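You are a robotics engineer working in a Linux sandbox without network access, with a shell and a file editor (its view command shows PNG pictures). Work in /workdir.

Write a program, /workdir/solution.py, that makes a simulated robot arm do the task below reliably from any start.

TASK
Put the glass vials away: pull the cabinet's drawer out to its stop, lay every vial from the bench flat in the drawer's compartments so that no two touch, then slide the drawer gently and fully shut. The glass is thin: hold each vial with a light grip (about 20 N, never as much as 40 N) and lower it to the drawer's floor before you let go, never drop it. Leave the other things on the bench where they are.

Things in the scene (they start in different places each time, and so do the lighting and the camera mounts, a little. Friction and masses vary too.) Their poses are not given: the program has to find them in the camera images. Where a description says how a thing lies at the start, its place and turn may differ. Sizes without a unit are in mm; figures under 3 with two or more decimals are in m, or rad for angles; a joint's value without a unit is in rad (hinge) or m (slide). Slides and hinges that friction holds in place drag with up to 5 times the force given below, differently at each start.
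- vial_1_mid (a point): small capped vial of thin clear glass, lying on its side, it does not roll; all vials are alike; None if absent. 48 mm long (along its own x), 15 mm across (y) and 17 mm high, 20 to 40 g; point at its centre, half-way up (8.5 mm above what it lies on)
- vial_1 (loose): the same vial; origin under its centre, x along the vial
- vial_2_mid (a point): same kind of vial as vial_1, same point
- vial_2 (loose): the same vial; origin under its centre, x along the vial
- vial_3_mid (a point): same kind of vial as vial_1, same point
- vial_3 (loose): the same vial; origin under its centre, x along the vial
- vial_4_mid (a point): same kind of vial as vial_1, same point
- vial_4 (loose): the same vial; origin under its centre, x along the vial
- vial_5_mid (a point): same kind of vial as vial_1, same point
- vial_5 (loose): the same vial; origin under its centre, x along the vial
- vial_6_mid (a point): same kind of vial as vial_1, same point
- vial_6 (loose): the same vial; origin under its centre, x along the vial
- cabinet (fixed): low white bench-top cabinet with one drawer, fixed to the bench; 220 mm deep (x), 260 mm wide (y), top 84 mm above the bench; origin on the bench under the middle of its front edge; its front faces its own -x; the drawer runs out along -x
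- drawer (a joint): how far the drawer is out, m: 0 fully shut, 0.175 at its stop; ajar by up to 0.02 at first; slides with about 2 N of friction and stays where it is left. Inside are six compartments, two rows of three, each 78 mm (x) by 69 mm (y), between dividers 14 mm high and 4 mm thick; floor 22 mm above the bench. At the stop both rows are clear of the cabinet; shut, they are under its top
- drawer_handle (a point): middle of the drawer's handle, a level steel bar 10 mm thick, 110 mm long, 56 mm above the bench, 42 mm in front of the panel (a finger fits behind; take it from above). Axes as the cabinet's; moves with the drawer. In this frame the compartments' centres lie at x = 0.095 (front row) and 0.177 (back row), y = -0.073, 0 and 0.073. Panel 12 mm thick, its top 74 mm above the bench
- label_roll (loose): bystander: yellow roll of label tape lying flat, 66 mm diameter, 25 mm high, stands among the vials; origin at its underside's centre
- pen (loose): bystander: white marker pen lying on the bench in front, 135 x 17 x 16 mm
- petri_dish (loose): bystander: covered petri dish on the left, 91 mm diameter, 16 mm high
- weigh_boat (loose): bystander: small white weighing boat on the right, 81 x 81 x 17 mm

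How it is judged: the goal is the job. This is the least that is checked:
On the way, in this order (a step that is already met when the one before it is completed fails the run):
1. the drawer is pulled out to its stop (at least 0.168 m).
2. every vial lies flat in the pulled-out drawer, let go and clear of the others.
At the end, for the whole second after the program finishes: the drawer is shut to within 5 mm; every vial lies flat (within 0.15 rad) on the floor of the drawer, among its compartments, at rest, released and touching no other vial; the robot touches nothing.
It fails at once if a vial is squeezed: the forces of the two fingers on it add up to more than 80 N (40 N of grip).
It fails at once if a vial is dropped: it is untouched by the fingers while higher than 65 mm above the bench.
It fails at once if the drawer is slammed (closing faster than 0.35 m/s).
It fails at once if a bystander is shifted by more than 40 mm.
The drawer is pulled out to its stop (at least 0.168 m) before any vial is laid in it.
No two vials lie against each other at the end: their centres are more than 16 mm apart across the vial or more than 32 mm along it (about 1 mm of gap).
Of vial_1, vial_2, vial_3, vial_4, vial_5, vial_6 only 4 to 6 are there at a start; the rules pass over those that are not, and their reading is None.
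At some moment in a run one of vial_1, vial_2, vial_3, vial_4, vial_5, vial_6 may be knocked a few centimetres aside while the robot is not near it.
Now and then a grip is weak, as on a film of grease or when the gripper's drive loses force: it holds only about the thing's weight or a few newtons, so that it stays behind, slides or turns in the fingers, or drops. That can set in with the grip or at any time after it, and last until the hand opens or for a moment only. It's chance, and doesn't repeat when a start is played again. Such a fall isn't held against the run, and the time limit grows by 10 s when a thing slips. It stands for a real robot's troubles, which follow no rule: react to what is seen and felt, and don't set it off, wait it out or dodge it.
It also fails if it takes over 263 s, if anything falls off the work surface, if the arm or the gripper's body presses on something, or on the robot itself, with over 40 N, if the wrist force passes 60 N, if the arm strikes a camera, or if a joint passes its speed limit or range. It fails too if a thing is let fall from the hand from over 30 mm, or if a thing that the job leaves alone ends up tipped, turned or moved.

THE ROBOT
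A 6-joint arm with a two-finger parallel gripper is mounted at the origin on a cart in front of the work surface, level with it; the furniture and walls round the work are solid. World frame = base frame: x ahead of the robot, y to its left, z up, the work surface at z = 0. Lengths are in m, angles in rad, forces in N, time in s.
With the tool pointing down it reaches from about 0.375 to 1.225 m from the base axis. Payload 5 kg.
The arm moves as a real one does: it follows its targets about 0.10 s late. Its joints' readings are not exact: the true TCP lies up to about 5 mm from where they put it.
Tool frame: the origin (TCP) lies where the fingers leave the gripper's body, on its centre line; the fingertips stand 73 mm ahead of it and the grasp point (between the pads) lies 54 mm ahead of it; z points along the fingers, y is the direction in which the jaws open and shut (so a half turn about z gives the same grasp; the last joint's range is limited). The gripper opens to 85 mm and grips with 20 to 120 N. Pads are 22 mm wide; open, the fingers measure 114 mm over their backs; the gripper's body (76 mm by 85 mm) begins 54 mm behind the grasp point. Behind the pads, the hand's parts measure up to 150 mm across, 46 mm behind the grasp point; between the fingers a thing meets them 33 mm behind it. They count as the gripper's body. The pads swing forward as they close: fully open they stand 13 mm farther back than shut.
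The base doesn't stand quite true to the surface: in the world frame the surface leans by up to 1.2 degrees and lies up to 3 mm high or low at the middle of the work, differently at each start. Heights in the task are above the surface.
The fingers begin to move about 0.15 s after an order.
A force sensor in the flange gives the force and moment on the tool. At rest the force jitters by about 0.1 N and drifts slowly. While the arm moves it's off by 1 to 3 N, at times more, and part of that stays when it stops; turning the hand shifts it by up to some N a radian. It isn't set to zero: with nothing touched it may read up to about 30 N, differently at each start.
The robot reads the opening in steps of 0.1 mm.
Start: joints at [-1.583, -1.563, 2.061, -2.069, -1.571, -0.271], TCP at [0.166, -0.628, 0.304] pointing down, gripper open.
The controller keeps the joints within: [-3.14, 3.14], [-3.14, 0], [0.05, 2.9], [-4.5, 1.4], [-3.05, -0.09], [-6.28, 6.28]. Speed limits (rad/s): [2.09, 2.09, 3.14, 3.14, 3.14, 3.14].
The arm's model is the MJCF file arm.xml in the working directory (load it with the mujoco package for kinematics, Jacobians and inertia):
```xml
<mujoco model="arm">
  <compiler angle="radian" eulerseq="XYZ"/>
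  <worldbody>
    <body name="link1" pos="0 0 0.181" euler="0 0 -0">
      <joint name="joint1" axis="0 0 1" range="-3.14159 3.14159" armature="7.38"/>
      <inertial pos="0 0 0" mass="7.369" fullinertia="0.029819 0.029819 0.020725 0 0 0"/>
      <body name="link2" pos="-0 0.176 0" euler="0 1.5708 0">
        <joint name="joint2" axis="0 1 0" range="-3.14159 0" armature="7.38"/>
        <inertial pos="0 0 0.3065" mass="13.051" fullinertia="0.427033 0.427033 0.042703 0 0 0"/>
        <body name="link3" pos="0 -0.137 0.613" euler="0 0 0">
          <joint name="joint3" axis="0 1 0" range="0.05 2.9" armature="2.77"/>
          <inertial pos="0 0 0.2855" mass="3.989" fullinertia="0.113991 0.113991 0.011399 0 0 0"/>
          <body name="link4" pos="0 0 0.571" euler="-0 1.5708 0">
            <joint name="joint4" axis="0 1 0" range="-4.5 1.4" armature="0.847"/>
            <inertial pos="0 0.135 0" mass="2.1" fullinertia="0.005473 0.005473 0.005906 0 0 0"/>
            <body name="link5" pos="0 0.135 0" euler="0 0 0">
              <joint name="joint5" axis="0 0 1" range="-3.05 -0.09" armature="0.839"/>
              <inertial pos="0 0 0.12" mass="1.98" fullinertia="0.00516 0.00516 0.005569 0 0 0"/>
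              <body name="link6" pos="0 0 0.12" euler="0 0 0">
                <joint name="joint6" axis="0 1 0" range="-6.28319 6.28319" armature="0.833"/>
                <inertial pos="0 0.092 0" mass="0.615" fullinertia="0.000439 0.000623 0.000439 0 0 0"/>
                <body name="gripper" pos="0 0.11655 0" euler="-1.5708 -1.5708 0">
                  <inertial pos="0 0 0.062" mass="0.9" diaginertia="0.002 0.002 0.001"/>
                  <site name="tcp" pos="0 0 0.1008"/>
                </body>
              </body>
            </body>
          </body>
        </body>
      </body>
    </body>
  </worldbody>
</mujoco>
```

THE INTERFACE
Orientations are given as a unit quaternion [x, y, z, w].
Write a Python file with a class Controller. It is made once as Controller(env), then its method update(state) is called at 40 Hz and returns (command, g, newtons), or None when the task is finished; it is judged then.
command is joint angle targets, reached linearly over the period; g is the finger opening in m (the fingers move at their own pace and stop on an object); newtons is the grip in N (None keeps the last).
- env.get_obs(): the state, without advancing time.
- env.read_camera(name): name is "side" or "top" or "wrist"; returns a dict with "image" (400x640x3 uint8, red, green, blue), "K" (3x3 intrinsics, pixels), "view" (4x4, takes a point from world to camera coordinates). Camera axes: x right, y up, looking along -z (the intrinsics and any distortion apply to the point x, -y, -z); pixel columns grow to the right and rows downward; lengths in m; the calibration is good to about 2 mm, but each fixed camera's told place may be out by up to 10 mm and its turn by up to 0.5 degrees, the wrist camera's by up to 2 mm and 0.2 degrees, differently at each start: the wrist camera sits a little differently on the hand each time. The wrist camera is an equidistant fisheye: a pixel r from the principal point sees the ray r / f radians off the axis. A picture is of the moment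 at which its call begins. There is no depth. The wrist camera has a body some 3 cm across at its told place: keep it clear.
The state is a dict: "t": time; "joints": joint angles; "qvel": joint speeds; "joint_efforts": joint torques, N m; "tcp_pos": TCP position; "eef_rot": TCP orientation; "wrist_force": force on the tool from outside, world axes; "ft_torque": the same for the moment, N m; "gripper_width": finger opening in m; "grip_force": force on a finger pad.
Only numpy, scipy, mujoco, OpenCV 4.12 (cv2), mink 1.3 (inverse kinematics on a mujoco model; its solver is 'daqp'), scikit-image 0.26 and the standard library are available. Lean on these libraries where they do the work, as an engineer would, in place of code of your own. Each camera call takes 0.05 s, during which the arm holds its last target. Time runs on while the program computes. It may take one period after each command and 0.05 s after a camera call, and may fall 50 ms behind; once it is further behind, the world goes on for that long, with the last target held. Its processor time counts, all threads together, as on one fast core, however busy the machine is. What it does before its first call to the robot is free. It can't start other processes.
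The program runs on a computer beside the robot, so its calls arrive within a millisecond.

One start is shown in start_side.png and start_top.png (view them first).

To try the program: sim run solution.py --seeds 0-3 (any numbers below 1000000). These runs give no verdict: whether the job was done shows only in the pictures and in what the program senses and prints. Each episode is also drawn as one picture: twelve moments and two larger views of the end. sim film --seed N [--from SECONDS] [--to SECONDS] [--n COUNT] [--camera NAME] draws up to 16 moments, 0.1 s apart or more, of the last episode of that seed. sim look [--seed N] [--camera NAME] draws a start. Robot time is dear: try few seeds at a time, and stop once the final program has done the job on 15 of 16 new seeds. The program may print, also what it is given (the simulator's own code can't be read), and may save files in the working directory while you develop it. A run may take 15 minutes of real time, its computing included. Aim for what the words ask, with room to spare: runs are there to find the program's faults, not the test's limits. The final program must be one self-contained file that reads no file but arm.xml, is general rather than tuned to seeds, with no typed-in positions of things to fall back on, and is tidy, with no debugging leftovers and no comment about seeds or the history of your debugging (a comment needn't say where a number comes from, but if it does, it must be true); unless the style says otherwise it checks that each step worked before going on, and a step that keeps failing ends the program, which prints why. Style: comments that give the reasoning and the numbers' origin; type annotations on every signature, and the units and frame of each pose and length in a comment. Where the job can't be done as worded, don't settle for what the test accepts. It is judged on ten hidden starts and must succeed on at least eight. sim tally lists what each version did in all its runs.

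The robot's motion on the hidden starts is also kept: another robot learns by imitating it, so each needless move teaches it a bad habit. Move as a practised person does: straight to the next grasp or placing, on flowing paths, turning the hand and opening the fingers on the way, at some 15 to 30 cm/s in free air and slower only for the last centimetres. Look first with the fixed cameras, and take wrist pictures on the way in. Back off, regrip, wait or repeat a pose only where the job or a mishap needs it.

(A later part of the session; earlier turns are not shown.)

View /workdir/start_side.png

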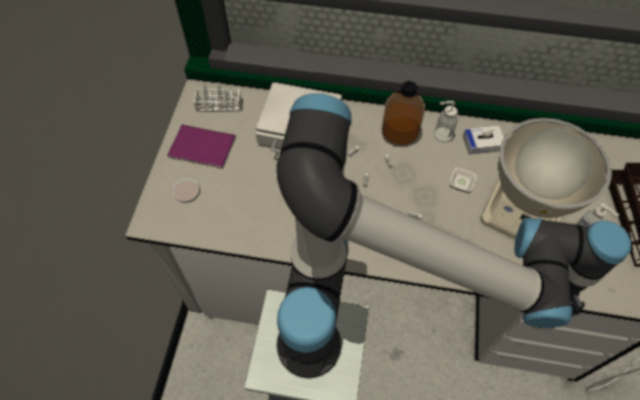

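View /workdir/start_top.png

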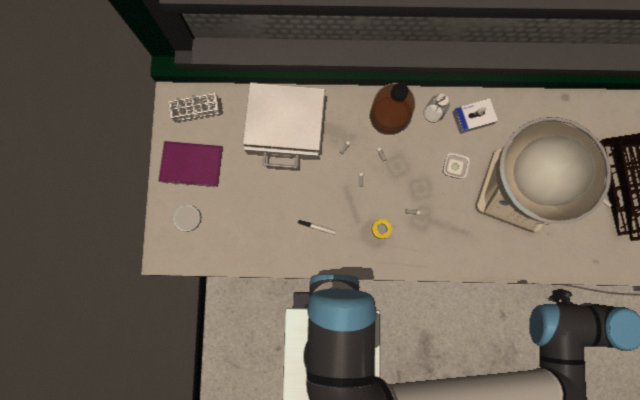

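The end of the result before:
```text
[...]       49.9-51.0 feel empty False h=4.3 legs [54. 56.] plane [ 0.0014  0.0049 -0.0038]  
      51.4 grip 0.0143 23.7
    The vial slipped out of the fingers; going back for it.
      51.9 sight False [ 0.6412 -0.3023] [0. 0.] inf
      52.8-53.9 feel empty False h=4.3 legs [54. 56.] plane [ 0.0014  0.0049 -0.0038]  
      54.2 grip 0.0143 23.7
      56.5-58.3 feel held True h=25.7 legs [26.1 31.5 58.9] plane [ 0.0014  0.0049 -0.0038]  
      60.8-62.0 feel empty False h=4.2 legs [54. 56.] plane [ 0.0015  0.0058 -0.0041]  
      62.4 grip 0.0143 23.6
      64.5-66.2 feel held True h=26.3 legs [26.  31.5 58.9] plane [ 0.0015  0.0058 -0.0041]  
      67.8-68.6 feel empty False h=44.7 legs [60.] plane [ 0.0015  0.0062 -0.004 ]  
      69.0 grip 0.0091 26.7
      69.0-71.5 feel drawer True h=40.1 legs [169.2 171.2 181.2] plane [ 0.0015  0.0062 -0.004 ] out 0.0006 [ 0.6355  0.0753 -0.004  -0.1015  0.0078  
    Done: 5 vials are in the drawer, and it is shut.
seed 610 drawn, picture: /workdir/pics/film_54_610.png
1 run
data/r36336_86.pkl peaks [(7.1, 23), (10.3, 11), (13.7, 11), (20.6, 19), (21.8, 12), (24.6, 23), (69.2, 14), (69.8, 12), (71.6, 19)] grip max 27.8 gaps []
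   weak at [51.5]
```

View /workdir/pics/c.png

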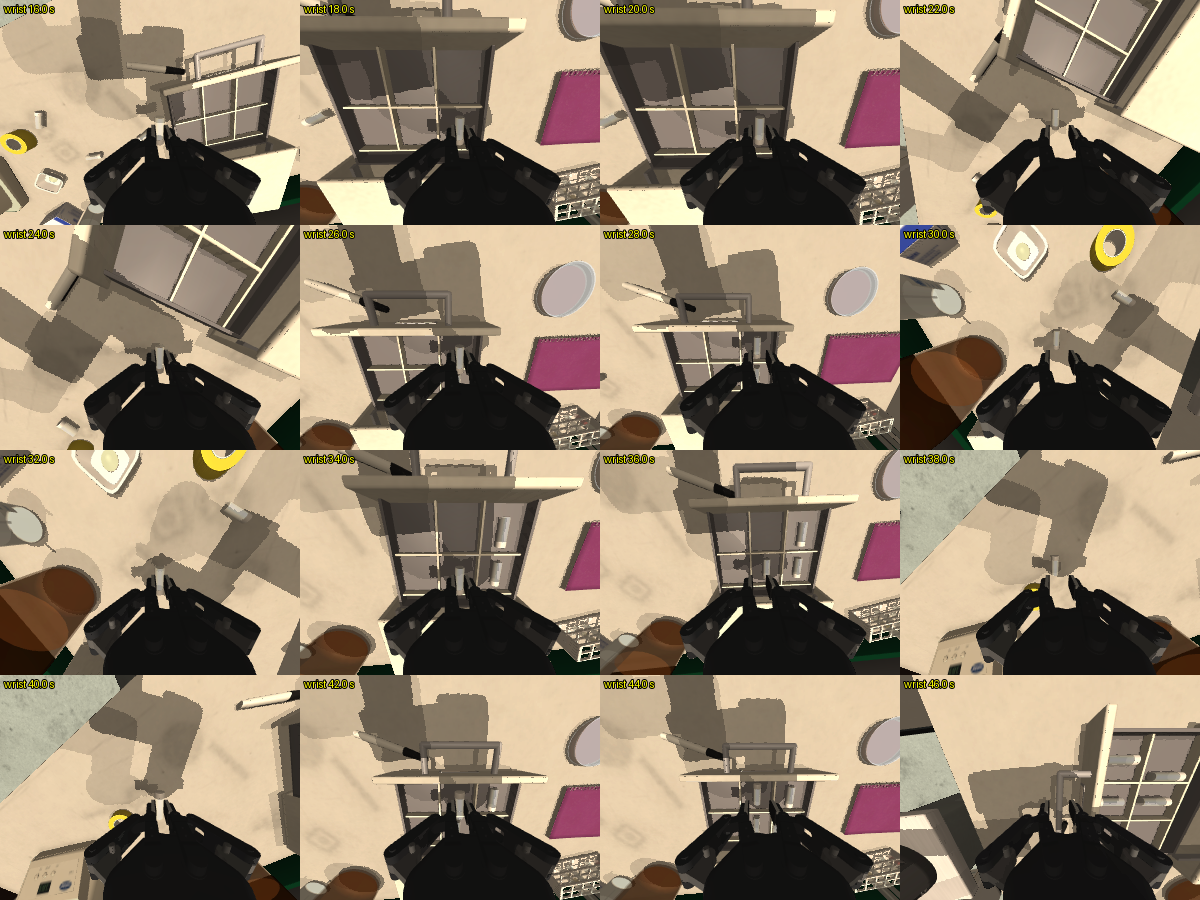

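```bash
cd /workdir && sed -n '/^class Cabinet/,/^# ------.*moving/p' solution.py | sed -n '45,400p'
```

```bash
cd /workdir && sed -n '/knowing the scene/,/def plan_grasp/p;/def unclaimed/,/def approach/p;/def lay(/,$p' solution.py
```

```text
        """Drawer-frame xy of world xy (m)."""
        return to_frame(xy, self.pose, self.yaw) + [self.out, 0]

    def edge_steps(self, shot: Shot, offsets: Array) -> Array:
        """The rise in log brightness at `offsets` (m) inward of each edge point."""
        points = cabinet_to_world(self.pose, edges_at(self.out)[:, None] + offsets[:, None] * INWARD[:, None])
        shade, blind = shot.sample(shot.shade, points)
        steps = np.gradient(cv2.GaussianBlur(shade, (7, 1), 1.2), axis=1)
        steps[maximum_filter1d(blind, 7, axis=1)] = 0
        return steps

    def align(self, shot: Shot, shift: float, aside: float, slide: float) -> None:
        """Coarse search, in mm steps: the cabinet up to `shift` along its x and `aside` along its y
        (no more than `shift`), the drawer up to `slide` in or out (m)."""
        n, m = round(shift * 1000), round(slide * 1000)
        steps = self.edge_steps(shot, np.arange(-n - m, n + m + 1) / 1000)
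        steps = cv2.blur((steps / 0.06).clip(0, 1), (3, 1))  # a clear edge is one vote

        def votes(chosen: Array, axis: int) -> Array:
            return steps[chosen & (INWARD[:, axis] > 0)].sum(0) + steps[chosen & (INWARD[:, axis] < 0)].sum(0)[::-1]

        moves, slides = np.arange(-n, n + 1), np.arange(-m, m + 1)
        along = votes(~ON_DRAWER, 0)[moves + n + m, None] + votes(ON_DRAWER, 0)[moves[:, None] - slides + n + m]
        across = votes(~ON_DRAWER, 1)[moves + n + m] * (np.abs(moves) <= aside * 1000)
        # Edges that are out of sight leave only noise to vote: then nothing is moved.
        if along.max() > 12:
            i, j = np.unravel_index(along.argmax(), along.shape)
            self.pose[:2] += moves[i] / 1000 * unit(self.yaw)
            self.pose[6] += slides[j] / 1000
        if across.max() > 6:
            self.pose[:2] += moves[across.argmax()] / 1000 * unit(self.yaw + np.pi / 2)

    def points_seen(self, chosen: Array) -> int:
        """How many of the `chosen` edge points the wrist pictures have shown, all told."""
        return sum(int(seen[chosen].sum()) for _, seen, _, _ in self.views)

    def front_found(self) -> bool:
        """Whether the last wrist picture showed the front edge and both of the panel's where the
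        pose has them. A sound fit finds 11 to 19 of the 24 points on each; the hand hides the rest."""
        return bool(self.views[-1][1].reshape(6, -1)[[0, 4, 5]].sum(1).min() >= 7)

    def centre_on_dividers(self, shot: Shot, bench: Bench) -> None:
        """Correct the sideways position, by up to 20 mm, from the bright tops of the long dividers."""
        offsets = np.arange(-25, 26) / 1000
        votes = np.zeros(len(offsets))
        for y in (-DIVIDER_Y, DIVIDER_Y):
            xy = grid(self.from_drawer(np.array([COMPARTMENTS[:, 0].mean(), y])), self.yaw, (0.075, 0.025), 0.001)
            shade, blind = shot.sample(shot.shade, bench.above(xy, DIVIDER_TOP))
            ridge = shade - np.maximum(np.roll(shade, 4, 1), np.roll(shade, -4, 1))
            votes += ((ridge / 0.3).clip(0, 1) * ~maximum_filter1d(blind, 9, axis=1)).sum(0)
        votes = np.convolve(votes, np.ones(3) / 3, "same")[5:-5]
        if votes.max() > 40:  # mm of divider
            self.pose[:2] += offsets[5:-5][votes.argmax()] * unit(self.yaw + np.pi / 2)

    def match(self, shot: Shot, reach: float) -> tuple[Array, Array, Array]:
        """Find the edges in a picture within `reach` (m) of where the pose puts them; returns which
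        edge points were seen, their pixels, and the edges' unit normals in the picture."""
        offsets = np.arange(-reach, reach + 1e-6, 0.0005)
        steps = self.edge_steps(shot, offsets)
        peak = steps.argmax(1)
        seen = (steps.max(1) > 0.02) & (peak > 0) & (peak < len(offsets) - 1)
        found = edges_at(self.out) + offsets[peak, None] * INWARD
        # Motion smears an edge, and the log's steepest step lies at the smear's dark end. The edge
        # is at the centroid of the rise in plain brightness.
        window = np.arange(-7, 8) * 0.0005
        for _ in range(2):
            across = cabinet_to_world(self.pose, found[:, None] + window[:, None] * INWARD[:, None])
            rise = np.gradient(np.exp(shot.sample(shot.shade, across)[0]), axis=1).clip(1e-6)
            found += (rise @ window / rise.sum(1))[:, None] * INWARD
        pixels, further = (shot.project(cabinet_to_world(self.pose, found + step * np.cross(INWARD, UP)))
                           for step in (0, 0.002))
        normals = (further - pixels)[:, ::-1] * [1, -1]
        return seen, pixels, normals / np.linalg.norm(normals, axis=1, keepdims=True)

    def refine(self, shot: Shot) -> Steps:
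        """Fit the whole pose to this wrist picture together with the earlier ones."""
        # The fixed camera's errors (10 mm, and 0.5 degrees at 1.7 m) come to 25 mm.
        before, self.pose[6] = self.pose[:2].copy(), self.prior[6]
        self.align(shot, 0.025, 0.008 if self.points_seen(INWARD[:, 1] != 0) > 15 else 0.025, 0.005)
        # Half hidden, the panel's front can pass for the cabinet's. Each picture is closer than the
        # last, so it overrules those that it contradicts.
        if abs((self.pose[:2] - before) @ unit(self.yaw)) > 0.008:
            self.views = []
        for reach in (0.006, 0.004):
            views = [*self.views, (shot, *self.match(shot, reach))]

            def misfit(pose: Array) -> Array:
                edges = cabinet_to_world(pose, edges_at(pose[6]))
                errors = [((s.project(edges) - p) * n).sum(1)[ok] for s, ok, p, n in views]  # pixels
                # The points along an edge share their errors, so the prior has to count several times.
                return np.concatenate([*errors, np.tile((pose - self.prior) / self.SPREAD, 4)])

            self.pose = least_squares(misfit, self.pose, loss="soft_l1", f_scale=0.7, x_scale=self.SPREAD,
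                                      max_nfev=6).x
            yield
        self.views = views

    def boxes(self, out: float) -> list[tuple[float, float, float, float, float]]:
        """Its parts with the drawer `out`, as (x from, x to, y from, y to, top): cabinet frame, m."""
        half, wall, bar = CABINET_HALF_WIDTH, WALL_HALF_WIDTH, HANDLE_THICKNESS / 2
        back, handle = -out - PANEL_GAP, HANDLE_X - out
        middle = COMPARTMENTS[:, 0].mean() - out
        return [(0, CABINET_DEPTH, -half, half, CABINET_TOP),
                (back - PANEL_THICKNESS, back, -half, half, PANEL_TOP),
                (back, 0, -wall, wall, FLOOR),
                *[(back, 0, y - 0.002, y + 0.002, WALL_TOP) for y in (0.002 - wall, wall - 0.002)],
                *[(back, 0, y - 0.002, y + 0.002, DIVIDER_TOP) for y in (-DIVIDER_Y, DIVIDER_Y)],
                *[(x - 0.002, x + 0.002, -wall, wall, DIVIDER_TOP) for x in (middle, middle + 0.082)],
                (handle - bar, handle + bar, -HANDLE_HALF_LENGTH, HANDLE_HALF_LENGTH, HANDLE_HEIGHT + bar),
                *[(handle, back, y - bar, y + bar, HANDLE_HEIGHT + bar)
                  for y in (-HANDLE_HALF_LENGTH, HANDLE_HALF_LENGTH)]]

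    def obstacles(self, out: float) -> Array:
        """Points (world x, y, height; m) at most 8 mm apart over the tops of its parts."""
        parts = [np.mgrid[x0:x1:1j * (2 + (x1 - x0) // 0.008), y0:y1:1j * (2 + (y1 - y0) // 0.008), top:top:1j]
                 .reshape(3, -1).T for x0, x1, y0, y1, top in self.boxes(out)]
        local = np.vstack(parts)
        return np.c_[self.from_drawer(local[:, :2] + [self.out, 0]), local[:, 2]]

    def hide(self, shot: Shot) -> None:
        """Blank its parts out of a picture, where their edges could pass for vials."""
        for x0, x1, y0, y1, top in self.boxes(self.out):
            bottom = top - 0.011 if top == HANDLE_HEIGHT + HANDLE_THICKNESS / 2 else FLOOR
            corners = np.mgrid[x0 - 0.002:x1 + 0.002:2j, y0 - 0.002:y1 + 0.002:2j, bottom:top:2j].reshape(3, -1).T
            shot.ignore(cabinet_to_world(self.pose, corners))


@dataclass(eq=False)
class Vial:
    xy: Array  # centre, world, m
    yaw: float  # of its axis, world, rad
    slant: float = np.inf  # tangent of the angle from the vertical at which it was last seen
    contrast: float = 0.0  # its tint against the bench's
    cut_off: bool = False  # whether it ran out of sight, so that it may be part of something longer
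    in_drawer: bool = False
    confirmed: bool = False  # whether the wrist camera has seen it
    tries: int = 0
    # Points (world x, y, height; m) on whatever the last close picture showed right beside it.
    neighbours: Array = field(default_factory=lambda: np.empty((0, 3)))

    def outline(self) -> Array:
        """World xy (m) of points over its footprint."""
        return grid(self.xy, self.yaw, (VIAL_LENGTH / 2, VIAL_WIDTH / 2), 0.008).reshape(-1, 2)


def measure_bar(shot: Shot, xy: Array, yaw: float, lift: Lift, rank: float, crowded: bool) -> Vial | None:
    """Outline the bluish bar near world `xy`, lying along `yaw`; None unless it has a vial's size.
    The ground's tint is taken to be the quantile `rank` of a frame round the bar. If it is
    `crowded`, whatever lies more than 3 mm outside a vial's outline is cut off as another thing."""
    for _ in range(3):
        points = grid(xy, yaw, (0.036, 0.018), 0.001)
        image, blind = shot.sample(shot.tint, lift(points))
        rim = ~blind
        rim[4:-4, 4:-4] = False
        if not rim.any():
            return None
        ground = np.quantile(image[rim], rank)
        contrast = np.median(image[20:-20, 14:-14]) - ground
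        if contrast <= 0:
            return None
        # Weights saturate at about half the contrast, so the better lit side counts no more.
        weight = (((image - ground) / contrast - 0.25) / 0.3).clip(0, 1) * ~blind
        if crowded:
            weight[:9] = weight[-9:] = weight[:, :8] = weight[:, -8:] = 0
        _, labels = cv2.connectedComponents((weight > 0).astype(np.uint8), connectivity=4)
        weight *= labels == labels[36, 18]
        if weight.sum() < 100:
            return None
        xy = np.average(points.reshape(-1, 2), axis=0, weights=weight.ravel())
        variance, axes = np.linalg.eigh(np.cov(points.reshape(-1, 2).T, aweights=weight.ravel()))
        yaw = float(np.arctan2(axes[1, 1], axes[0, 1]))
    width, length = np.sqrt(12 * variance)  # of the rectangle with the same moments
    if not (0.035 < length < 0.058 and 0.009 < width < 0.021):
        return None
    if length < 0.043:
        # In deep shade the cap can drop out of the outline. It lies beyond the end that shows a
        # round thing's shading: bright in the middle, darker towards both sides.
        shade, _ = shot.sample(shot.shade, lift(grid(xy, yaw, (length / 2 + 0.008, 0.008), 0.001)))
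        first, last = (end[:, 6:-6].mean() - max(end[:, :2].mean(), end[:, -2:].mean())
                       for end in (shade[:6], shade[-6:]))
        xy = xy + np.sign(last - first) * (VIAL_LENGTH - length) / 2 * unit(yaw)
    cut_off = bool(cv2.dilate(weight, np.ones((3, 3), np.uint8))[blind].any())
    return Vial(xy, yaw, shot.slant(lift(xy)), float(contrast), cut_off)


def find_pen(shot: Shot, lift: Lift, bench_tint: float) -> Array:
    """World xy (m) of points over the pen, found by its black cap. By tint alone, a piece of it
    that is marked off by a shadow looks just like a vial."""
    xy = grid(WORK_MIDDLE, 0, (WORK_HALF, WORK_HALF), 0.002)
    shade, _ = shot.sample(shot.shade, lift(xy))
    # Black, and narrower than 26 mm: the arm's shadow can be nearly as dark, but it is broad.
    narrow = cv2.morphologyEx(shade, cv2.MORPH_BLACKHAT, np.ones((13, 13), np.uint8)) > 0.25
    black = narrow & (shade < np.median(shade) - 0.6)
    count, labels, stats, _ = cv2.connectedComponentsWithStats(black.astype(np.uint8))
    best, pen = -0.04, np.empty((0, 2))
    for label in range(1, count):
        if not 40 < stats[label, cv2.CC_STAT_AREA] < 300:  # the cap measures some 45 x 15 mm
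            continue
        cap = xy[labels == label]
        variance, axes = np.linalg.eigh(np.cov(cap.T))
        width, length = np.sqrt(12 * variance)
        for way in (axes[:, 1], -axes[:, 1]) if length > 1.8 * width else ():
            # The white barrel is bluer than what lies on both its sides, and that is bare bench.
            middle, yaw = cap.mean(0) + (PEN_LENGTH - length) / 2 * way, float(np.arctan2(way[1], way[0]))
            tint, blind = shot.sample(shot.tint, lift(grid(middle, yaw, (0.06, 0.024), 0.004)))
            sides = tint[:, [0, -1]]
            ridge = np.median((tint[:, 5:-5].max(1) - sides.max(1))[12:])
            score = min(ridge, 0.04) - np.abs(sides - bench_tint).mean() - blind.mean()
            if score > best:
                best, pen = score, grid(middle, yaw, (PEN_LENGTH / 2, PEN_WIDTH / 2), 0.004).reshape(-1, 2)
    return pen


def find_on_bench(shot: Shot, centre: Array, half: float, lift: Lift, patchy: bool, glass: float | None) -> Steps:
    """All vial-sized bluish bars within `half` (m) of world `centre`; returns a list of Vial.
    `patchy` says that the bench's own tint is uneven. Given the least tint of `glass`, the search
    is for crowded bars: these have to reach that tint, but they may touch another thing."""
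    crowded = glass is not None
    xy = grid(centre, 0, (half, half), 0.002)
    image, blind = shot.sample(shot.tint, lift(xy))
    if blind.all():
        return []
    image[blind] = np.median(image[~blind])
    yaws, scores = np.arange(12) * np.pi / 12, []
    for yaw in yaws:
        # A bar must be bluer all along than every patch beside it and beyond its ends
        # (offsets in 2 mm cells), or all but one if crowded, which rules out mere edges.
        mean = cv2.blur(turned(image, yaw), (5, 9))
        inside = np.min([np.roll(mean, shift, 0) for shift in (-6, 0, 6)], 0)
        patches = [np.roll(mean, shift, (0, 1)) for shift in ((6, 8), (-6, 8), (6, -8), (-6, -8), (19, 0), (-19, 0))]
        around = np.sort(patches, 0)[-2] if crowded else np.max(patches, 0)
        scores.append(turned(inside - around, yaw, back=True))
        if half > 0.15 or (crowded and len(scores) % 4 == 0):  # spread the work over several periods
            yield
    best = np.max(scores, 0) * ~blind
    if crowded:
        best *= cv2.blur(image, (5, 5)) > glass
    # Vials were seen to score 0.03 and up; half that leaves a margin for poorer light.
    peaks = np.argwhere((best == cv2.dilate(best, np.ones((13, 13), np.uint8))) & (best > 0.015))
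    found: list[Vial] = []
    for count, (i, j) in enumerate(peaks, 1):
        yaw = yaws[np.argmax([s[i, j] for s in scores])]
        vial = measure_bar(shot, xy[i, j], yaw, lift, 0.5, crowded)
        if patchy and not vial:  # the outline leaks into the bluer patches, unless they set the level
            vial = measure_bar(shot, xy[i, j], yaw, lift, 0.85, crowded)
        if vial and all(np.linalg.norm(vial.xy - other.xy) > 0.012 for other in found):
            found.append(vial)
        if count % 3 == 0:
            yield
    return found


def find_in_drawer(shot: Shot, centre: Array, lift: Lift) -> Steps:
    """Vials within 0.15 m of world `centre` on the drawer's floor; returns a list of Vial.

    On that grey floor glass has no colour of its own, and a shadow changes the brightness more than
    a vial does. What holds is that a vial is brighter than the floor right beside it, all round.
    """
    xy = grid(centre, 0, (0.15, 0.15), 0.001)
    image, blind = shot.sample(shot.shade, lift(xy))
    disc = cv2.getStructuringElement(cv2.MORPH_ELLIPSE, (9, 9))  # wider than a divider, narrower than a vial
    image = cv2.morphologyEx(cv2.GaussianBlur(image, (0, 0), 0.7), cv2.MORPH_OPEN, disc)
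    image = cv2.GaussianBlur(image, (0, 0), 0.7)
    in_sight = cv2.erode((~blind).astype(np.float32), np.ones((5, 5), np.uint8))
    yaws, scores = np.arange(24) * np.pi / 24, []
    for count, yaw in enumerate(yaws, 1):
        view, seen = turned(image, yaw), turned(in_sight, yaw)
        # Any rise of 3 % per mm counts in full, so the score is the share of the outline that shows.
        along, across = ((cv2.Sobel(view, -1, *order, scale=1 / 8) / 0.03).clip(-1, 1) * seen
                         for order in ((0, 1), (1, 0)))
        ends, sides = cv2.blur(along, (9, 1)), cv2.blur(across, (1, 19))
        parts = [np.roll(cv2.dilate(sign * ends, np.ones((5, 1), np.uint8)), 24 * sign, 0) for sign in (-1, 1)]
        for sign in (-1, 1):
            side = cv2.dilate(sign * sides, np.ones((1, 3), np.uint8))
            parts += [np.roll(side, (half, 7 * sign), (0, 1)) for half in (-9, 9)]
        scores.append(turned((np.mean(parts, 0) + np.min(parts, 0)) / 2, yaw, back=True))
        if count % 2 == 0:
            yield
    best = np.max(scores, 0)
    found: list[Vial] = []
    while best.max() > 0.8:  # four fifths of an outline
        # Near-perfect scores form a small plateau in place and angle: take its middle.
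        peak = np.unravel_index(best.argmax(), best.shape)
        plateau = (best > best[peak] - 0.03) & (np.linalg.norm(xy - xy[peak], axis=2) < 0.008)
        weights = [(score[plateau] > best[peak] - 0.04).sum() for score in scores]
        middle, yaw = xy[plateau].mean(0), float(np.angle(np.dot(weights, np.exp(2j * yaws)))) / 2
        found.append(Vial(middle, yaw, shot.slant(lift(middle)), in_drawer=True))
        best[(np.abs(to_frame(xy, middle, yaw)) < [0.036, 0.012]).all(2)] = 0  # no two can overlap
    return found


# ---------------------------------------------------------------------------------------- moving
```

```text
    # ------------------------------------------------------------------------- knowing the scene

    def on_bench(self, xy: Array) -> Array:
        """World xyz (m) of the centre of a vial that lies on the bench at world `xy`."""
        return self.bench.above(xy, VIAL_HEIGHT / 2)

    def bench_tint(self, shot: Shot) -> tuple[float, float]:
        """The least and the usual tint of bare bench in a picture. They are all but equal, except
        where strong light clips the red: stains and shadows then read up to 0.09 lower."""
        tint, blind = shot.sample(shot.tint, self.on_bench(grid(WORK_MIDDLE, 0, (0.25, 0.25), 0.01)))
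        usual = float(np.median(tint[~blind]))
        return float(np.quantile(tint[~blind & (tint > usual - 0.15)], 0.05)), usual

    def survey(self) -> Steps:
        """Find the cabinet, the vials and whatever else lies on the bench with the top camera."""
        shot = yield from self.look("top")
        self.cabinet = Cabinet(shot)
        self.cabinet.hide(shot)
        least, usual = self.bench_tint(shot)
        pen = find_pen(shot, self.on_bench, usual)
        self.clutter = np.c_[pen, np.full(len(pen), BYSTANDER_TOP)]
        yield
        self.todo = yield from self.spot_on_bench(shot, WORK_MIDDLE, WORK_HALF)
        if not self.todo:
            raise Failure("the top camera shows no vial")
        # Anything else that differs from the bench by a good part of what a vial does is in the way.
        xy = grid(WORK_MIDDLE, 0, (WORK_HALF, WORK_HALF), 0.004)
        tint, blind = shot.sample(shot.tint, self.on_bench(xy))
        self.contrast = float(np.median([v.contrast for v in self.todo]))
        margin = max(0.4 * self.contrast, 0.02)
        odd = (tint < least - margin) | (tint > usual + margin)
        odd = cv2.morphologyEx((odd & ~blind).astype(np.uint8), cv2.MORPH_OPEN, np.ones((2, 2), np.uint8)) > 0
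        self.clutter = np.vstack([self.clutter, np.c_[xy[odd], np.full(odd.sum(), BYSTANDER_TOP)]])
        self.unclutter(self.todo)

    def unclutter(self, vials: list[Vial]) -> None:
        """Strike the points that are really these vials, with their blurred rims, off the clutter."""
        for vial in vials:
            self.clutter = self.clutter[cdist(self.clutter[:, :2], vial.outline()).min(1) > 0.009]

    def spot_on_bench(self, shot: Shot, centre: Array, half: float, crowded: bool = False) -> Steps:
        """Vials on the bench within `half` (m) of world `centre`; returns a list of Vial."""
        self.cabinet.hide(shot)
        least, usual = self.bench_tint(shot)
        glass = usual + self.contrast / 3 if crowded else None
        found = yield from find_on_bench(shot, centre, half, self.on_bench, usual - least > 0.04, glass)

        def on_bare_bench(vial: Vial) -> bool:
            """Bars also turn up on other things: on labels and rims, and on the pen."""
            about, hidden = shot.sample(shot.tint, self.on_bench(grid(vial.xy, vial.yaw, (0.04, 0.03), 0.004)))
            margin = 0.02 + min(vial.contrast, 0.2) / 3
            bare = (about[~hidden] > least - margin) & (about[~hidden] < usual + margin)
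            gaps = cdist(vial.outline(), self.clutter[:, :2])
            covered = (gaps.min(1, initial=1.0) < 0.005).mean() > 0.4
            beyond = (gaps.min(0) > 0.009) & (gaps.min(0) < 0.025)  # clutter that goes on past the bar
            return bare.mean() > 0.6 and not (covered and beyond.any())

        return [vial for vial in found if on_bare_bench(vial)]

    def spot_in_drawer(self, shot: Shot) -> Steps:
        """Vials in the open drawer; returns a list of Vial."""
        if self.cabinet.out != TRAVEL:
            return []
        # At more of a slant the dividers' sides grow wide enough to pass for vials.
        found = yield from find_in_drawer(shot, self.cabinet.from_drawer(COMPARTMENTS.mean(0)),
                                          lambda xy: self.bench.above(xy, FLOOR + VIAL_HEIGHT / 2))
        return [vial for vial in found if self.over_drawer(vial.xy, 0.0) and vial.slant < 0.6]

    def over_drawer(self, xy: Array, margin: float) -> bool:
        """Whether world `xy` lies within `margin` (m) of the open drawer's compartments."""
        inside = np.abs(self.cabinet.to_drawer(xy) - COMPARTMENTS) < COMPARTMENT_HALF + 0.002 + margin
        return self.cabinet.out == TRAVEL and bool(inside.all(1).any())

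    def register(self, offset: Array) -> None:
        """Shift what the top camera placed by the first `offset` (world xy, m) the wrist camera shows."""
        if self.top_offset is None and np.linalg.norm(offset) < 0.03:
            self.top_offset = offset
            for vial in self.todo:
                vial.xy = vial.xy + offset
            self.clutter[:, :2] += offset
            self.cabinet.prior[:2] += offset
            if not self.cabinet.views:
                self.cabinet.pose[:2] += offset

    def obstacles(self, out: float, but: Vial | None = None) -> Array:
        """All known things but one vial, as points (world x, y, height; m), with the drawer `out`."""
        vials = [np.c_[v.outline(), np.full(len(v.outline()), VIAL_HEIGHT + FLOOR * v.in_drawer)]
                 for v in self.todo + self.stored if v is not but and (out > TRAVEL / 2 or not v.in_drawer)]
        return np.vstack([self.cabinet.obstacles(out), self.clutter, *vials, *([but.neighbours] if but else [])])

    def plan_grasp(self, vial: Vial, things: Array, endwise: bool, loyalty: float = 0.25) -> Grasp:
    def unclaimed(self, found: list[Vial], vial: Vial) -> Vial | None:
        """Of the `found` vials that are none of the other known ones, the nearest to `vial`."""
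        free = list(found)
        for other in self.todo + self.stored:
            match = min((f for f in free if f.in_drawer == other.in_drawer),
                        key=lambda f: np.linalg.norm(f.xy - other.xy), default=None)
            if other is not vial and match and np.linalg.norm(match.xy - other.xy) < 0.025:
                free.remove(match)
                if other.in_drawer:  # a falling vial may have nudged it
                    other.xy, other.yaw = match.xy, match.yaw
        # A bar that is partly hidden passes for the vial only right where that is expected.
        free = [f for f in free if not f.cut_off or np.linalg.norm(f.xy - vial.xy) < 0.025]
        return min(free, key=lambda f: np.linalg.norm(f.xy - vial.xy), default=None)

    def sight(self, vial: Vial, passing: bool) -> Steps:
        """Look for a vial where it was, or a knock away, and update it; returns whether it was seen."""
        shot = yield from self.look()
        found = yield from (self.spot_in_drawer(shot) if vial.in_drawer else self.spot_on_bench(shot, vial.xy, 0.11))
        seen = self.unclaimed(found, vial)
        if seen is None and not (passing or vial.in_drawer):  # a knock may have left it against something
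            seen = self.unclaimed((yield from self.spot_on_bench(shot, vial.xy, 0.11, crowded=True)), vial)
        # While its place is hidden, behind a finger say, a picture cannot tell that it has moved.
        place = self.bench.above(vial.outline()[None], FLOOR * vial.in_drawer + VIAL_HEIGHT / 2)
        if seen is None or (passing and shot.sample(shot.tint, place)[1].mean() > 0.2):
            return False
        self.register(seen.xy - vial.xy)
        # Seen from afar and in passing, a vial is misplaced by up to 12 mm: follow only a real move.
        if not passing or np.linalg.norm(seen.xy - vial.xy) > 0.012 * min(seen.slant, 1.0):
            vial.xy = seen.xy
        if seen.slant < 0.7 or abs(nearest_turn(seen.yaw - vial.yaw, 0, np.pi)) > 0.2:
            vial.yaw = seen.yaw
        vial.slant, vial.confirmed = seen.slant, True
        vial.neighbours = np.empty((0, 3)) if passing or vial.in_drawer else self.glass_beside(shot, seen)
        return True

    def glass_beside(self, shot: Shot, vial: Vial) -> Array:
        """Points (world x, y, height; m) with a vial's tint where the fingers might come down round
        this one: another may have been knocked there since it was last seen."""
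        xy = grid(vial.xy, vial.yaw, (0.05, 0.036), 0.002)
        tint, blind = shot.sample(shot.tint, self.on_bench(xy))
        glass = (tint > self.bench_tint(shot)[1] + vial.contrast / 2) & ~blind
        glass &= (np.abs(to_frame(xy, vial.xy, vial.yaw)) > [VIAL_LENGTH / 2 + 0.004, VIAL_WIDTH / 2 + 0.003]).any(2)
        glass = cv2.morphologyEx(glass.astype(np.uint8), cv2.MORPH_OPEN, np.ones((3, 3), np.uint8)) > 0
        return np.c_[xy[glass], np.full(glass.sum(), VIAL_HEIGHT)]

    def approach(self, vial: Vial) -> Steps:
    def lay(self, vial: Vial, grasp: Grasp, xy: Array, heading: float, floor: float) -> Steps:
        """Carry the held vial to world `xy`, lower it on to what lies `floor` (m) above the bench
        and let go; returns whether it came down low enough to be lying flat."""
        bench, source_z = self.bench, self.fingertips()[2] - (FLOOR if vial.in_drawer else 0.0)
        along, across = to_frame(vial.xy, grasp.xy, grasp.heading)  # the vial's centre, hand frame
        target = xy - along * unit(heading) - across * unit(heading + np.pi / 2)
        arrival = self.travel(target, heading)
        go_on = self.sink(arrival, HOVER)
        if floor and len(self.todo) == 1:
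            yield from self.look_for_leftovers(vial)
        if floor and not self.stored:
            # The first time in, check on the dividers: the open fingers clear them by only 8 mm.
            yield from self.until(arrival - 0.1)
            before = self.cabinet.pose[:2].copy()
            self.cabinet.centre_on_dividers((yield from self.look()), bench)
            xy, target = (point + self.cabinet.pose[:2] - before for point in (xy, target))
            go_on = max(go_on, self.steer(target, heading).end - 0.3)
        yield from self.until(go_on)
        # Only the lean between there and here matters: the depth of the grasp cancels.
        row = bench.row(target) - bench.row(grasp.xy)
        doubt = bench.doubt(row)
        early = yield from self.touch_down(source_z + row @ bench.plane + floor, doubt, level=not vial.in_drawer)
        if early is not None and abs(early) < 3 * doubt + 0.001:
            bench.learn(row, row @ bench.plane + early, 0.0007)
        # Short of a divider's height, the vial is on the floor, and too level to stay on end.
        flat = self.fingertips()[2] - bench.z(target) - floor < TIP_HEIGHT + 0.011
        yield from self.open_fingers(grasp.opening if grasp.endwise else NARROW)
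        if grasp.endwise:  # get clear before the fingers narrow for the next grasp
            yield from self.until(self.path.add(np.r_[0.04 * UP, 0], 0.2, 0.25).end - 0.2)
        vial.xy, vial.yaw, vial.in_drawer = xy, vial.yaw + heading - grasp.heading, floor > 0
        return flat

    def look_for_leftovers(self, last: Vial) -> Steps:
        """With the `last` known vial in hand, check with the top camera that the bench is bare;
        the arm's shadow has moved since the first look."""
        found = yield from self.spot_on_bench((yield from self.look("top")), WORK_MIDDLE, WORK_HALF)
        leftovers = [v for v in found if not v.cut_off and np.linalg.norm(v.xy - last.xy) > 0.04]
        self.unclutter(leftovers)
        self.todo += leftovers

    def free_compartment(self, vial: Vial) -> Array:
        """World xy (m) of the first compartment that no other vial lies in or reaches into."""
        others = [self.cabinet.to_drawer(v.outline()) for v in self.todo + self.stored if v.in_drawer and v is not vial]
        for centre in COMPARTMENTS:
            if not any((np.abs(points - centre) < COMPARTMENT_HALF).all(1).any() for points in others):
                return self.cabinet.from_drawer(centre)
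        raise Failure("no compartment is free")

    def free_spot(self, vial: Vial) -> Array:
        """The nearest world xy (m) on the bench with room for the hand all round, the drawer open."""
        things = self.obstacles(TRAVEL, vial)
        spots = grid(vial.xy, 0, (0.2, 0.2), 0.015).reshape(-1, 2)
        spots = spots[np.linalg.norm(spots, axis=1) > 0.42]  # within reach
        tall = things[:, 2] > BYSTANDER_TOP
        to_tall, to_low = (cKDTree(things[kind, :2]).query(spots)[0] for kind in (tall, ~tall))
        roomy = (to_tall > 0.07) & (to_low > 0.05)  # for the hand's links, and for its fingers
        if not roomy.any():
            raise Failure("there is no room on the bench to set a vial aside")
        return min(spots[roomy], key=lambda spot: np.linalg.norm(spot - vial.xy))

    def move(self, vial: Vial) -> Steps:
        """One try at laying a vial in the drawer, or, where that cannot be, at setting it aside."""
        vial.tries += 1
        if vial.tries > TRIES + 1:
            raise Failure("a vial could not be put away in several tries")
        grasp = yield from self.pick(vial)
        if grasp is None:
            return
        try:
            if self.cabinet.out != TRAVEL or grasp.endwise:
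                yield from self.lay(vial, grasp, self.free_spot(vial), grasp.heading, 0.0)
                return
            # Jaws across the drawer: along it, the hand's links would meet the panel or the cabinet.
            heading = nearest_turn(self.cabinet.yaw + np.pi, grasp.heading, 2 * np.pi)
            if (yield from self.lay(vial, grasp, self.free_compartment(vial), heading, FLOOR)):
                self.store(vial)
            else:
                print("The vial did not touch down as expected; checking how it lies.")
                yield from self.search(vial)
        except Slipped:
            print("The vial slipped out of the fingers; going back for it.")
            if self.fingertips()[2] - self.path.at(self.path.now)[2] > 0.002 and not self.path.moving_across():
                self.halt(-UP)  # or the fingers would come down on it
            self.path.brake()
            self.opening = OPEN
            vial.xy, vial.in_drawer = self.fingertips()[:2], False
            if self.over_drawer(vial.xy, 0.08) or self.room(vial, self.cabinet.out) < 0.005:
                yield from self.search(vial)

    def look_down(self, vial: Vial, centre: Array, turn: float) -> Steps:
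        """Look for a lost vial from above world `centre`, the hand turned by `turn` (rad), and with
        the top camera; returns whether it was found. One that lies properly in the drawer stays."""
        heading = nearest_turn(self.cabinet.yaw + np.pi + turn, self.path.goal[3], 2 * np.pi)
        # The camera, 77 mm off the hand's axis, goes over the spot, high enough to take in the drawer.
        yield from self.until(self.travel(centre - 0.077 * unit(heading), heading, 0.15))
        shot = yield from self.look()
        found = yield from self.spot_in_drawer(shot)
        found += yield from self.spot_on_bench(shot, centre, 0.2)
        seen = self.unclaimed(found, vial)
        if seen is None:
            seen = self.unclaimed((yield from self.spot_on_bench(shot, centre, 0.2, crowded=True)), vial)
        if seen is None:
            found = yield from self.spot_on_bench((yield from self.look("top")), WORK_MIDDLE, WORK_HALF)
            seen = self.unclaimed(found, vial)
        if seen is None:
            return False
        vial.xy, vial.yaw, vial.in_drawer = seen.xy, seen.yaw, seen.in_drawer
        apart = all(cdist(vial.outline(), v.outline()).min() > 0.003 for v in self.stored)
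        if vial.in_drawer and self.lies_flat(vial) and apart:
            self.store(vial)
        return True

    def search(self, vial: Vial) -> Steps:
        """Find a vial that may be anywhere, likeliest places first."""
        drawer = self.cabinet.from_drawer(COMPARTMENTS.mean(0))
        views = [(vial.xy, 0.0), (WORK_MIDDLE, 0.0)]
        if self.cabinet.out == TRAVEL:
            # The second look into the drawer has the hand turned, which moves its shadow.
            views.insert(0 if self.over_drawer(vial.xy, 0.04) else 1, (drawer, 0.0))
            views.insert(2, (drawer, 1.0))
        for centre, turn in views:
            if (yield from self.look_down(vial, centre, turn)):
                return
        if self.cabinet.out == TRAVEL:  # a vial just fits under the drawer
            yield from self.slide_drawer(0.0)
            if (yield from self.look_down(vial, drawer, 0.0)):
                return
        if vial.confirmed:
            raise Failure("a vial is lost: it is to be seen neither on the bench nor in the drawer")
        print("What the top camera took for a vial is not there.")
        self.todo.remove(vial)

    def room(self, vial: Vial, out: float) -> float:
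        """The clearance (m, counted up to 5 mm) that the cabinet leaves for a grasp, the drawer `out`.
        That of an endwise grasp counts half, since a plain one is to be preferred."""
        grasp = self.best_grasp(vial, self.cabinet.obstacles(out))
        return min(grasp.clearance, 0.005) / (2 if grasp.endwise else 1)

    def effort(self, vial: Vial) -> tuple[bool, float]:
        """Sort key: vials with room about them first, then the quickest to reach."""
        grasp = self.plan_grasp(vial, self.obstacles(self.cabinet.out, vial), endwise=False)
        distance, turn = np.linalg.norm(grasp.xy - self.path.goal[:2]), abs(grasp.heading - self.path.goal[3])
        return grasp.clearance < 0.002, max(distance / SPEED, turn / TURN_RATE)

    def run(self) -> Steps:
        """The whole job."""
        yield from self.survey()
        cabinet = self.cabinet
        while self.todo:
            if cabinet.out == TRAVEL:
                ready = [v for v in self.todo if v.in_drawer or self.room(v, TRAVEL) > 0]
                if ready:
                    yield from self.move(min(ready, key=self.effort))
                elif any(self.room(v, 0.0) > 0 for v in self.todo):
                    print("A vial lies too close to the open drawer; shutting it to get at the vial.")
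                    yield from self.slide_drawer(0.0)
                else:
                    raise Failure("a vial lies too close to the cabinet for the hand to take it")
            else:
                # The drawer runs out over any vial in its way, so those have to be set aside first.
                in_the_way = [v for v in self.todo if not v.in_drawer
                              and self.room(v, cabinet.out) > max(self.room(v, TRAVEL) + 0.001, 0)]
                if in_the_way:
                    yield from self.move(min(in_the_way, key=self.effort))
                else:
                    yield from self.slide_drawer(TRAVEL)
        if cabinet.out != 0.0:
            yield from self.slide_drawer(0.0)
            yield from self.until(self.path.add(np.r_[(CARRY - HANDLE_HEIGHT + 0.02) * UP, 0], 0.2, 0.35).end + 0.1)
        if len(self.stored) < 4:
            raise Failure(f"only {len(self.stored)} vials were found and put away, and there are at least 4")
        print(f"Done: {len(self.stored)} vials are in the drawer, and it is shut.")
```

```bash
cd /workdir && cat > ed.py <<'EOF'
s = open('solution.py').read()
def rep(a, b, n=1):
    global s
    assert s.count(a) == n, (s.count(a), a)
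    s = s.replace(a, b)
rep('''        for way in (axes[:, 1], -axes[:, 1]) if length > 1.8 * width else ():
''', '''        if length < 1.8 * width:
            continue
        for way in (axes[:, 1], -axes[:, 1]):
''')
rep("    best, pen = -0.04, np.empty((0, 2))\n", "    best, pen = -0.04, np.empty((0, 2))  # a perfect match scores +0.04\n")
rep("# the cap measures some 45 x 15 mm", "# cells; the cap measures some 45 x 15 mm")
rep("whatever lies more than 3 mm outside", "whatever lies over some 3 mm outside")
rep('''        # The fixed camera's errors (10 mm, and 0.5 degrees at 1.7 m) come to 25 mm.
        before, self.pose[6] = self.pose[:2].copy(), self.prior[6]
''', '''        before = self.pose[:2].copy()
        self.pose[6] = self.prior[6]  # the top camera's errors cancel in the drawer's opening
        # In the cabinet's place they (10 mm, and 0.5 degrees at 1.7 m) come to 25 mm.
''')
rep('''        return np.vstack([self.cabinet.obstacles(out), self.clutter, *vials, *([but.neighbours] if but else [])])''',
'''        neighbours = [but.neighbours] if but else []
        return np.vstack([self.cabinet.obstacles(out), self.clutter, *vials, *neighbours])''')
open('solution.py', 'w').write(s)
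EOF
python ed.py; awk 'length>120{print FNR": "length}' solution.py; grep -n -i 'seed\|debug\|TODO:' solution.py; md5sum solution.py; sim run solution.py --seeds 700-703
```

```text
675:        self.todo: list[Vial] = []  # vials still to be put away
862:        if not self.todo:
916:            for vial in self.todo:
1367:        while self.todo:
f6a3839f604091e6f2ca16b390061654  solution.py
seed 700: ran (69.33 s)
  peaks (forces smoothed over 0.04 s; joint_speed as a share of its limit): {'wrist_N': 20.13, 'joint_speed': 0.54}
  printed:
    The vial slipped out of the fingers; going back for it.
    Done: 6 vials are in the drawer, and it is shut.
seed 701: ran (68.9 s)
  peaks (forces smoothed over 0.04 s; joint_speed as a share of its limit): {'wrist_N': 13.27, 'joint_speed': 0.61}
  printed:
    Done: 6 vials are in the drawer, and it is shut.
seed 702: ran (62.2 s)
  peaks (forces smoothed over 0.04 s; joint_speed as a share of its limit): {'wrist_N': 16.08, 'joint_speed': 0.48}
  printed:
    Done: 5 vials are in the drawer, and it is shut.
seed 703: ran (74.93 s)
  peaks (forces smoothed over 0.04 s; joint_speed as a share of its limit): {'wrist_N': 17.73, 'joint_speed': 0.57}
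  printed:
    Done: 6 vials are in the drawer, and it is shut.
seed 700 drawn, picture: /workdir/pics/film_58_700.png
seed 701 drawn, picture: /workdir/pics/film_58_701.png
seed 702 drawn, picture: /workdir/pics/film_58_702.png
seed 703 drawn, picture: /workdir/pics/film_58_703.png
4 run
```

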